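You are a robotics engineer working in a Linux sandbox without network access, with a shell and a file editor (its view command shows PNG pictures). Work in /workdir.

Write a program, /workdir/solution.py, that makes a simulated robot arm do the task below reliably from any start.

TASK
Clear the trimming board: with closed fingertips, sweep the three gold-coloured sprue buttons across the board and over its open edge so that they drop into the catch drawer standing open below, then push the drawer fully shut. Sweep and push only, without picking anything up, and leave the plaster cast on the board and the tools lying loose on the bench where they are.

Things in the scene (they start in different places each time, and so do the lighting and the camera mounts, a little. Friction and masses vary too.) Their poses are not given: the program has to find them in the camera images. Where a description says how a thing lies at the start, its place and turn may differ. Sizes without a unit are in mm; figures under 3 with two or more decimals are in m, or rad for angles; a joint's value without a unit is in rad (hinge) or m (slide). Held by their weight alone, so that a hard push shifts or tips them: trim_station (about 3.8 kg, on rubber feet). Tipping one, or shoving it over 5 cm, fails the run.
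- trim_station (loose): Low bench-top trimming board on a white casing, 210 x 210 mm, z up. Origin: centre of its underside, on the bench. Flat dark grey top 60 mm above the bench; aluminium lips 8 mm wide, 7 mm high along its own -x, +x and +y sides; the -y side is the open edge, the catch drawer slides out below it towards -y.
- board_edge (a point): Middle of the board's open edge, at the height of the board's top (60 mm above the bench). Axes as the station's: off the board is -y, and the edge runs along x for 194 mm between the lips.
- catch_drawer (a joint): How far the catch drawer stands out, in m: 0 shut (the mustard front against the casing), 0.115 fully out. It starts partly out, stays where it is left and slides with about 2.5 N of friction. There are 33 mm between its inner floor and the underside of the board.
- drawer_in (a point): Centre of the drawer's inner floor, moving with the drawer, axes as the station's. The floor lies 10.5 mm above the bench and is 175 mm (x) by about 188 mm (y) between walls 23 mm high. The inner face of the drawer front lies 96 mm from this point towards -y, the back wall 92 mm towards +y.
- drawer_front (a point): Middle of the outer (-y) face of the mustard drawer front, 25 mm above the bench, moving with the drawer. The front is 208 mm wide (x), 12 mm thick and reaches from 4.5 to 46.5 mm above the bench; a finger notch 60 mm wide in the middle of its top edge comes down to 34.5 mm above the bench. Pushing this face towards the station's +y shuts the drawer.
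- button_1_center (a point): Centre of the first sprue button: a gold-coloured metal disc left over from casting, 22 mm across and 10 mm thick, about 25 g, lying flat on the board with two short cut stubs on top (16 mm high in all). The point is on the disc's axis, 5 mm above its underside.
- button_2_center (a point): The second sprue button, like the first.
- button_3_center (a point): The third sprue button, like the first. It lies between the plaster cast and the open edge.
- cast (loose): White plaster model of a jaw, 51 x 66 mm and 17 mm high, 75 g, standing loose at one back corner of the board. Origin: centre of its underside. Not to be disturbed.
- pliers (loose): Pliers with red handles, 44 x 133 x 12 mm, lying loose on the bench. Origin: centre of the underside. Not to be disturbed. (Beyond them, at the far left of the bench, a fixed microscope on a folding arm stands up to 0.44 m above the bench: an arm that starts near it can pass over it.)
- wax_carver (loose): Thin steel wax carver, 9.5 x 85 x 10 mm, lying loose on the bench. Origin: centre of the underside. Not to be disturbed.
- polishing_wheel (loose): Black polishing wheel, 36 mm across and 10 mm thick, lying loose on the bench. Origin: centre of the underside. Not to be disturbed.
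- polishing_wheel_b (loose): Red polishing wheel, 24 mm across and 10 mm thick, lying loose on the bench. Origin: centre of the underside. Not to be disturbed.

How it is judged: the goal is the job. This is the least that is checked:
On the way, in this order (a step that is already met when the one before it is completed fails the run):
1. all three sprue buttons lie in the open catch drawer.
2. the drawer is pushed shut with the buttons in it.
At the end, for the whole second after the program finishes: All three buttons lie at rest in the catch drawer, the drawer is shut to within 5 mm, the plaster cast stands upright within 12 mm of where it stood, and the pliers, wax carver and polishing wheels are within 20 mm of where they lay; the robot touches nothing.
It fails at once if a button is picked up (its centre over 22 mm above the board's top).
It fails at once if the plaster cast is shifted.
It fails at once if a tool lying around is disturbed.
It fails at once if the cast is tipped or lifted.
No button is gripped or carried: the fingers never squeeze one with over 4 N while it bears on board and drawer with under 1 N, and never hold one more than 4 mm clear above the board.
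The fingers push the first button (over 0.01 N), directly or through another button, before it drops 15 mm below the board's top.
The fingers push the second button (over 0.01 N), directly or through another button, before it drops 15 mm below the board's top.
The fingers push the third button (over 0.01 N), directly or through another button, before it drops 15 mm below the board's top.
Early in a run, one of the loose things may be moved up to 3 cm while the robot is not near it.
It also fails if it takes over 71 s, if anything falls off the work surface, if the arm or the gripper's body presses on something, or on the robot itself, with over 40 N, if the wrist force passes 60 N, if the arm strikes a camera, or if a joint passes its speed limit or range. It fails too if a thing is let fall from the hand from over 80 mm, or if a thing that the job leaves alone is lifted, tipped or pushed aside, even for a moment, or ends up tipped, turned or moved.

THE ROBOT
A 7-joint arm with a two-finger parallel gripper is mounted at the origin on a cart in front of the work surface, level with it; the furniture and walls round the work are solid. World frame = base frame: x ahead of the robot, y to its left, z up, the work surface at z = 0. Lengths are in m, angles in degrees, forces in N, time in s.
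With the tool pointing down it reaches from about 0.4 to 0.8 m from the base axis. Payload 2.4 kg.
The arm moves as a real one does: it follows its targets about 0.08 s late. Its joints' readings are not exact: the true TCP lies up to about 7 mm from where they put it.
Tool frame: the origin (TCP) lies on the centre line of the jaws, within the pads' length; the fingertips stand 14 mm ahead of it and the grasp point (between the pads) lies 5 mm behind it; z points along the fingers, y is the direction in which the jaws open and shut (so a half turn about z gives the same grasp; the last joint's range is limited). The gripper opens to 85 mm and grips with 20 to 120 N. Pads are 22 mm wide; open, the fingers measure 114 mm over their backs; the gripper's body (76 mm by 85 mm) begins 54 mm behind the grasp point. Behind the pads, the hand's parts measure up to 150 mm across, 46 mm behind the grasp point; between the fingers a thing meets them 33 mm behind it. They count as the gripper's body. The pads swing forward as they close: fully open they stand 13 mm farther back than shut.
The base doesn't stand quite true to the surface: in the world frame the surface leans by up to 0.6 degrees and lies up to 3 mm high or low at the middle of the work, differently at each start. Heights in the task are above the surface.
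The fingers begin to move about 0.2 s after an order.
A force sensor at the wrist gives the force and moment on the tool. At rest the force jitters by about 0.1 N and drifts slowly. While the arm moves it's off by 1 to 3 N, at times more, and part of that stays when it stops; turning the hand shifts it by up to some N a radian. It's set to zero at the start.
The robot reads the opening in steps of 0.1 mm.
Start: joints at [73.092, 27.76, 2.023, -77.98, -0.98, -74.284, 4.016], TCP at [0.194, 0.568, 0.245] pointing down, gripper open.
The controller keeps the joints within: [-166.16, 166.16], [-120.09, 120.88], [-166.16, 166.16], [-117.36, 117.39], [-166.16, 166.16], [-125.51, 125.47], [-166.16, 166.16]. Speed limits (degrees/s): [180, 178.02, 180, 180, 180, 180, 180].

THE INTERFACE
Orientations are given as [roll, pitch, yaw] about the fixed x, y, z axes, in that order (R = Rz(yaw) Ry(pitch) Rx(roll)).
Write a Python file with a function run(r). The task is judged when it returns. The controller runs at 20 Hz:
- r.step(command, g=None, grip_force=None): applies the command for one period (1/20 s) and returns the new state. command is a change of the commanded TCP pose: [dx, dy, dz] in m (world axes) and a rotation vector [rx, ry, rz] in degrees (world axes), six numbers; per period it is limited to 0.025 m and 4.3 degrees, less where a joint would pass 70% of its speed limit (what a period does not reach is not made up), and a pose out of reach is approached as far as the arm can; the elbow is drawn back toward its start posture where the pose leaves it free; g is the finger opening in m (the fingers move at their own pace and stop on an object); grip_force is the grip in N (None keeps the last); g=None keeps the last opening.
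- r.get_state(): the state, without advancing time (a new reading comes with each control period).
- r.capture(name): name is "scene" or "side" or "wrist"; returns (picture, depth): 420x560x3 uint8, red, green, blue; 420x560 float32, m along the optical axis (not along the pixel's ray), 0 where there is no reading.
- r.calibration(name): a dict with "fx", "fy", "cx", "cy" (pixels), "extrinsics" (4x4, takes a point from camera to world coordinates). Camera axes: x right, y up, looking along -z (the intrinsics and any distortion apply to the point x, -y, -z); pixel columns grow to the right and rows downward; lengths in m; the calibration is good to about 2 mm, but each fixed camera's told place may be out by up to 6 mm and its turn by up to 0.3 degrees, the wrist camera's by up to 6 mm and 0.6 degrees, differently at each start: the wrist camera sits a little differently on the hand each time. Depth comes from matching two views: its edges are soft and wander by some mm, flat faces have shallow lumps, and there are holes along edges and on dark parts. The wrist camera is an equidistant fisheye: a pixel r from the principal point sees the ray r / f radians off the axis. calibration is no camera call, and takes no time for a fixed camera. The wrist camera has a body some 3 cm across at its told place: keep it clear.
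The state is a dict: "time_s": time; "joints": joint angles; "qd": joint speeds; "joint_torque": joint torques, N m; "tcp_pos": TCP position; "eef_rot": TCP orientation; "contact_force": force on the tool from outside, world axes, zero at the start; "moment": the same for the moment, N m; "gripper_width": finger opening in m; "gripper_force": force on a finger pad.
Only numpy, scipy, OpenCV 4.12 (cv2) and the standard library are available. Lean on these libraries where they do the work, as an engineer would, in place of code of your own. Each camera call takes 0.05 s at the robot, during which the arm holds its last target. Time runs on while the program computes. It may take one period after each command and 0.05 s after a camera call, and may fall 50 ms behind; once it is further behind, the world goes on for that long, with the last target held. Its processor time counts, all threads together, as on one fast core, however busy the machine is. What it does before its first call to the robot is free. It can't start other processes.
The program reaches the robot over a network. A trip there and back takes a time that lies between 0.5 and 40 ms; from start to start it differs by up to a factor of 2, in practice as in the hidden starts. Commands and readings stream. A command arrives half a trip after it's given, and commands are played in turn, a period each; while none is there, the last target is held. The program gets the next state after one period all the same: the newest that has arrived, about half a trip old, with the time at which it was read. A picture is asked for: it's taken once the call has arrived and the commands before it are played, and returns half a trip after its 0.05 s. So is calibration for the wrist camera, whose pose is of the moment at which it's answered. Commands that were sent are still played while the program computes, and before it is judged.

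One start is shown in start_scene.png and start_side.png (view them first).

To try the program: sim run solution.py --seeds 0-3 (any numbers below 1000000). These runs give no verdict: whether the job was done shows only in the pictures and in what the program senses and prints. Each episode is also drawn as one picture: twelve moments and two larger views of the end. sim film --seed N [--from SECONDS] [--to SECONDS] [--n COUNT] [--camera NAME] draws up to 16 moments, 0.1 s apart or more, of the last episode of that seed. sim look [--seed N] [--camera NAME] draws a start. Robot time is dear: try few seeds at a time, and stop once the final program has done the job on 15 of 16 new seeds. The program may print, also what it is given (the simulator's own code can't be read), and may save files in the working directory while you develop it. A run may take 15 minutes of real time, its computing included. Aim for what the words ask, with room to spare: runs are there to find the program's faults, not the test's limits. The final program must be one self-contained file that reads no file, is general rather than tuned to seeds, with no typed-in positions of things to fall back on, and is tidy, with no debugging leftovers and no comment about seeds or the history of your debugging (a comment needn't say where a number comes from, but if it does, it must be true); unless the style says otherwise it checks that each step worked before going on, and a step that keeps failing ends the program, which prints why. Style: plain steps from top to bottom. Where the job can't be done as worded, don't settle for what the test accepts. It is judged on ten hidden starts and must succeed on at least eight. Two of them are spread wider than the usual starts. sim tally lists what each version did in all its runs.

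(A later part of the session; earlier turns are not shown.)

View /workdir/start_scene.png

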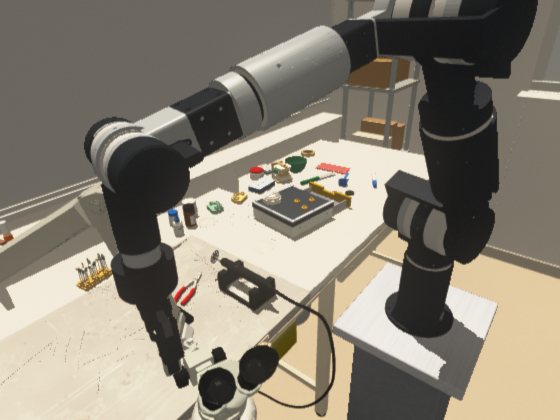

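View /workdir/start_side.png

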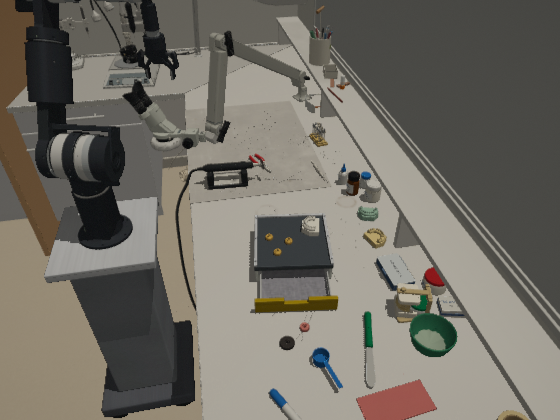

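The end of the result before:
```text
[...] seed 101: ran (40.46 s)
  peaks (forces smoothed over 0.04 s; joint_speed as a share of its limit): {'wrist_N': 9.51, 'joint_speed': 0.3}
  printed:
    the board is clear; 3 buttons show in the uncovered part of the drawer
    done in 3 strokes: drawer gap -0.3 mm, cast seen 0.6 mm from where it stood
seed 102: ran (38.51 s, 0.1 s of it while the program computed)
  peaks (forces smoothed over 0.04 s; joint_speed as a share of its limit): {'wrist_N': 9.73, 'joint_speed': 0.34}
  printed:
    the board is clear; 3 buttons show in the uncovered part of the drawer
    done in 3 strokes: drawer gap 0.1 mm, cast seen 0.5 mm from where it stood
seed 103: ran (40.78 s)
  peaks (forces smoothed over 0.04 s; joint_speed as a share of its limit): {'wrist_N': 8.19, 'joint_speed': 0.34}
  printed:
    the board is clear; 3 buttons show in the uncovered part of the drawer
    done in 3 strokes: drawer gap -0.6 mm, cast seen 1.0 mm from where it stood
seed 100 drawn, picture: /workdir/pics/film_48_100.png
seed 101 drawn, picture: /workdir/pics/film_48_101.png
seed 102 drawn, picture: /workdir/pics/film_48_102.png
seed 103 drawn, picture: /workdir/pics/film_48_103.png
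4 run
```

```bash
cd /workdir; sim run solution.py --seeds 104-109; sim run solution.py --seeds 110-115
```

```text
seed 104: ran (42.74 s, 0.05 s of it while the program computed)
  peaks (forces smoothed over 0.04 s; joint_speed as a share of its limit): {'wrist_N': 7.56, 'joint_speed': 0.29}
  printed:
    the board is clear; 3 buttons show in the uncovered part of the drawer
    done in 3 strokes: drawer gap -1.0 mm, cast seen 0.7 mm from where it stood
seed 105: ran (39.43 s)
  peaks (forces smoothed over 0.04 s; joint_speed as a share of its limit): {'wrist_N': 8.22, 'joint_speed': 0.29}
  printed:
    the board is clear; 3 buttons show in the uncovered part of the drawer
    done in 3 strokes: drawer gap -0.6 mm, cast seen 0.6 mm from where it stood
seed 106: ran (43.12 s, 0.05 s of it while the program computed)
  peaks (forces smoothed over 0.04 s; joint_speed as a share of its limit): {'wrist_N': 7.27, 'joint_speed': 0.29}
  printed:
    the board is clear; 3 buttons show in the uncovered part of the drawer
    done in 3 strokes: drawer gap -1.2 mm, cast seen 1.1 mm from where it stood
seed 107: ran (40.21 s, 0.05 s of it while the program computed)
  peaks (forces smoothed over 0.04 s; joint_speed as a share of its limit): {'wrist_N': 12.81, 'joint_speed': 0.29}
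  printed:
    the board is clear; 3 buttons show in the uncovered part of the drawer
    done in 3 strokes: drawer gap -1.1 mm, cast seen 0.6 mm from where it stood
seed 108: ran (39.35 s, 0.1 s of it while the program computed)
  peaks (forces smoothed over 0.04 s; joint_speed as a share of its limit): {'wrist_N': 7.36, 'joint_speed': 0.29}
  printed:
    the board is clear; 3 buttons show in the uncovered part of the drawer
    done in 3 strokes: drawer gap -0.1 mm, cast seen 0.2 mm from where it stood
seed 109: ran (42.23 s)
  peaks (forces smoothed over 0.04 s; joint_speed as a share of its limit): {'wrist_N': 10.27, 'joint_speed': 0.32}
  printed:
    the board is clear; 3 buttons show in the uncovered part of the drawer
    done in 3 strokes: drawer gap -0.6 mm, cast seen 1.1 mm from where it stood
seed 104 drawn, picture: /workdir/pics/film_54_104.png
seed 105 drawn, picture: /workdir/pics/film_54_105.png
seed 106 drawn, picture: /workdir/pics/film_54_106.png
seed 107 drawn, picture: /workdir/pics/film_54_107.png
seed 108 drawn, picture: /workdir/pics/film_54_108.png
seed 109 drawn, picture: /workdir/pics/film_54_109.png
6 run
seed 110: ran (40.09 s, 0.1 s of it while the program computed)
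  peaks (forces smoothed over 0.04 s; joint_speed as a share of its limit): {'wrist_N': 8.8, 'joint_speed': 0.29}
  printed:
    the board is clear; 3 buttons show in the uncovered part of the drawer
    done in 3 strokes: drawer gap -0.7 mm, cast seen 0.7 mm from where it stood
seed 111: ran (39.57 s, 0.05 s of it while the program computed)
  peaks (forces smoothed over 0.04 s; joint_speed as a share of its limit): {'wrist_N': 8.4, 'joint_speed': 0.29}
  printed:
    the board is clear; 3 buttons show in the uncovered part of the drawer
    done in 3 strokes: drawer gap -0.7 mm, cast seen 0.9 mm from where it stood
seed 112: ran (40.18 s, 0.05 s of it while the program computed)
  peaks (forces smoothed over 0.04 s; joint_speed as a share of its limit): {'wrist_N': 8.82, 'joint_speed': 0.29}
  printed:
    the board is clear; 3 buttons show in the uncovered part of the drawer
    done in 3 strokes: drawer gap -0.8 mm, cast seen 0.9 mm from where it stood
seed 113: ran (39.58 s)
  peaks (forces smoothed over 0.04 s; joint_speed as a share of its limit): {'wrist_N': 10.18, 'joint_speed': 0.29}
  printed:
    the board is clear; 3 buttons show in the uncovered part of the drawer
    done in 3 strokes: drawer gap -0.3 mm, cast seen 0.6 mm from where it stood
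seed 114: ran (39.02 s, 0.1 s of it while the program computed)
  peaks (forces smoothed over 0.04 s; joint_speed as a share of its limit): {'wrist_N': 7.61, 'joint_speed': 0.29}
  printed:
    the board is clear; 3 buttons show in the uncovered part of the drawer
    done in 3 strokes: drawer gap -1.1 mm, cast seen 0.6 mm from where it stood
seed 115: ran (40.45 s)
  peaks (forces smoothed over 0.04 s; joint_speed as a share of its limit): {'wrist_N': 7.62, 'joint_speed': 0.29}
  printed:
    the board is clear; 3 buttons show in the uncovered part of the drawer
    done in 3 strokes: drawer gap -0.4 mm, cast seen 0.9 mm from where it stood
seed 110 drawn, picture: /workdir/pics/film_60_110.png
seed 111 drawn, picture: /workdir/pics/film_60_111.png
seed 112 drawn, picture: /workdir/pics/film_60_112.png
seed 113 drawn, picture: /workdir/pics/film_60_113.png
seed 114 drawn, picture: /workdir/pics/film_60_114.png
seed 115 drawn, picture: /workdir/pics/film_60_115.png
6 run
```

```bash
cd /workdir; python3 -c "
import cv2,glob,numpy as np
a=[]
for s in range(100,116):
    im=cv2.imread(glob.glob(f'pics/film_*_{s}.png')[0]);q=cv2.resize(im[675+110:675+440,600+170:600+520],(455,429),interpolation=cv2.INTER_CUBIC);cv2.putText(q,str(s),(5,20),0,.7,(0,0,255),2);a.append(q)
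cv2.imwrite('m.png',np.vstack([np.hstack(a[i:i+4]) for i in range(0,16,4)]))"; sim tally; sim film --seed 107 --from 0 --to 3.2 --n 12 --camera side
```

View /workdir/m.png

```text
version 1, p0.py: 3 runs, on seeds 0-2; peak wrist force 0 N, highest fall 0 mm, largest shift of a thing to be left alone 0 mm
version 2, p1.py: 2 runs, on seeds 0-1; peak wrist force 17 N, highest fall 0 mm, largest shift of a thing to be left alone 0 mm
version 3, p2.py: 30 runs, on seeds 10-39; peak wrist force 0 N, highest fall 0 mm, largest shift of a thing to be left alone 0 mm
version 4, dbg.py: 2 runs, on seeds 21-22; peak wrist force 14 N, highest fall 26 mm, largest shift of a thing to be left alone 0 mm
version 5, dbg.py: 5 runs, on seeds 16-17,27-28,39; peak wrist force 11 N, highest fall 23 mm, largest shift of a thing to be left alone 0 mm
version 6, dbg.py: 2 runs, on seeds 11,29; peak wrist force 8 N, highest fall 26 mm, largest shift of a thing to be left alone 0 mm
version 7, solution.py as it stands: 16 runs, on seeds 100-115; peak wrist force 13 N, highest fall 26 mm, largest shift of a thing to be left alone 0 mm
picture: /workdir/pics/part_0_107.png
```

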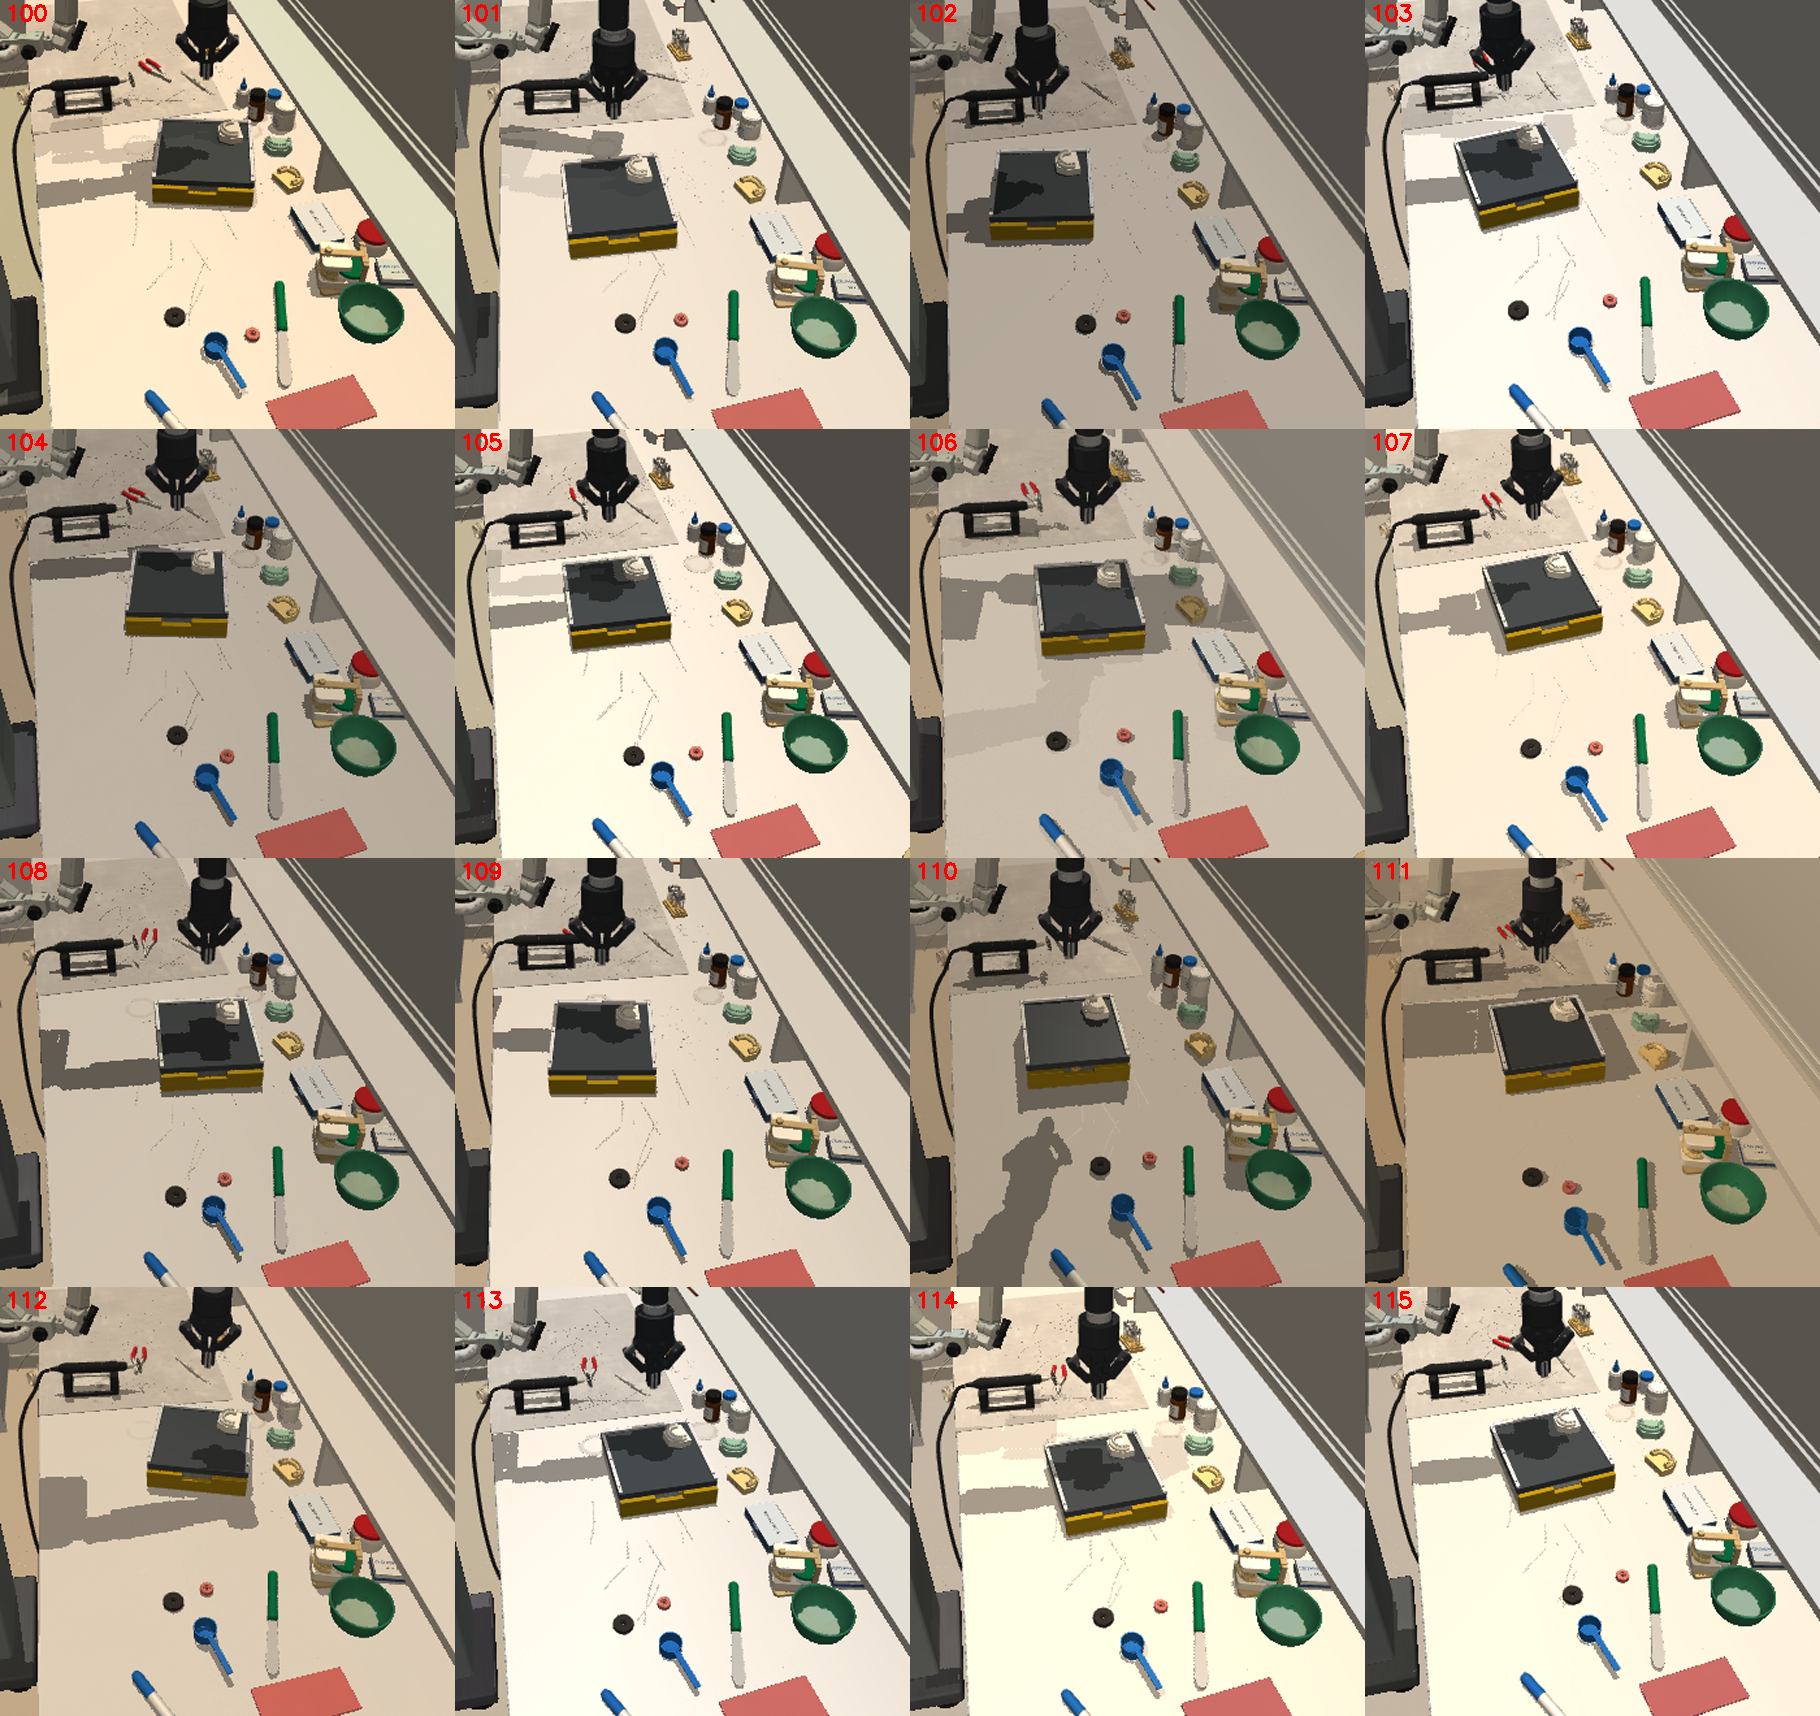

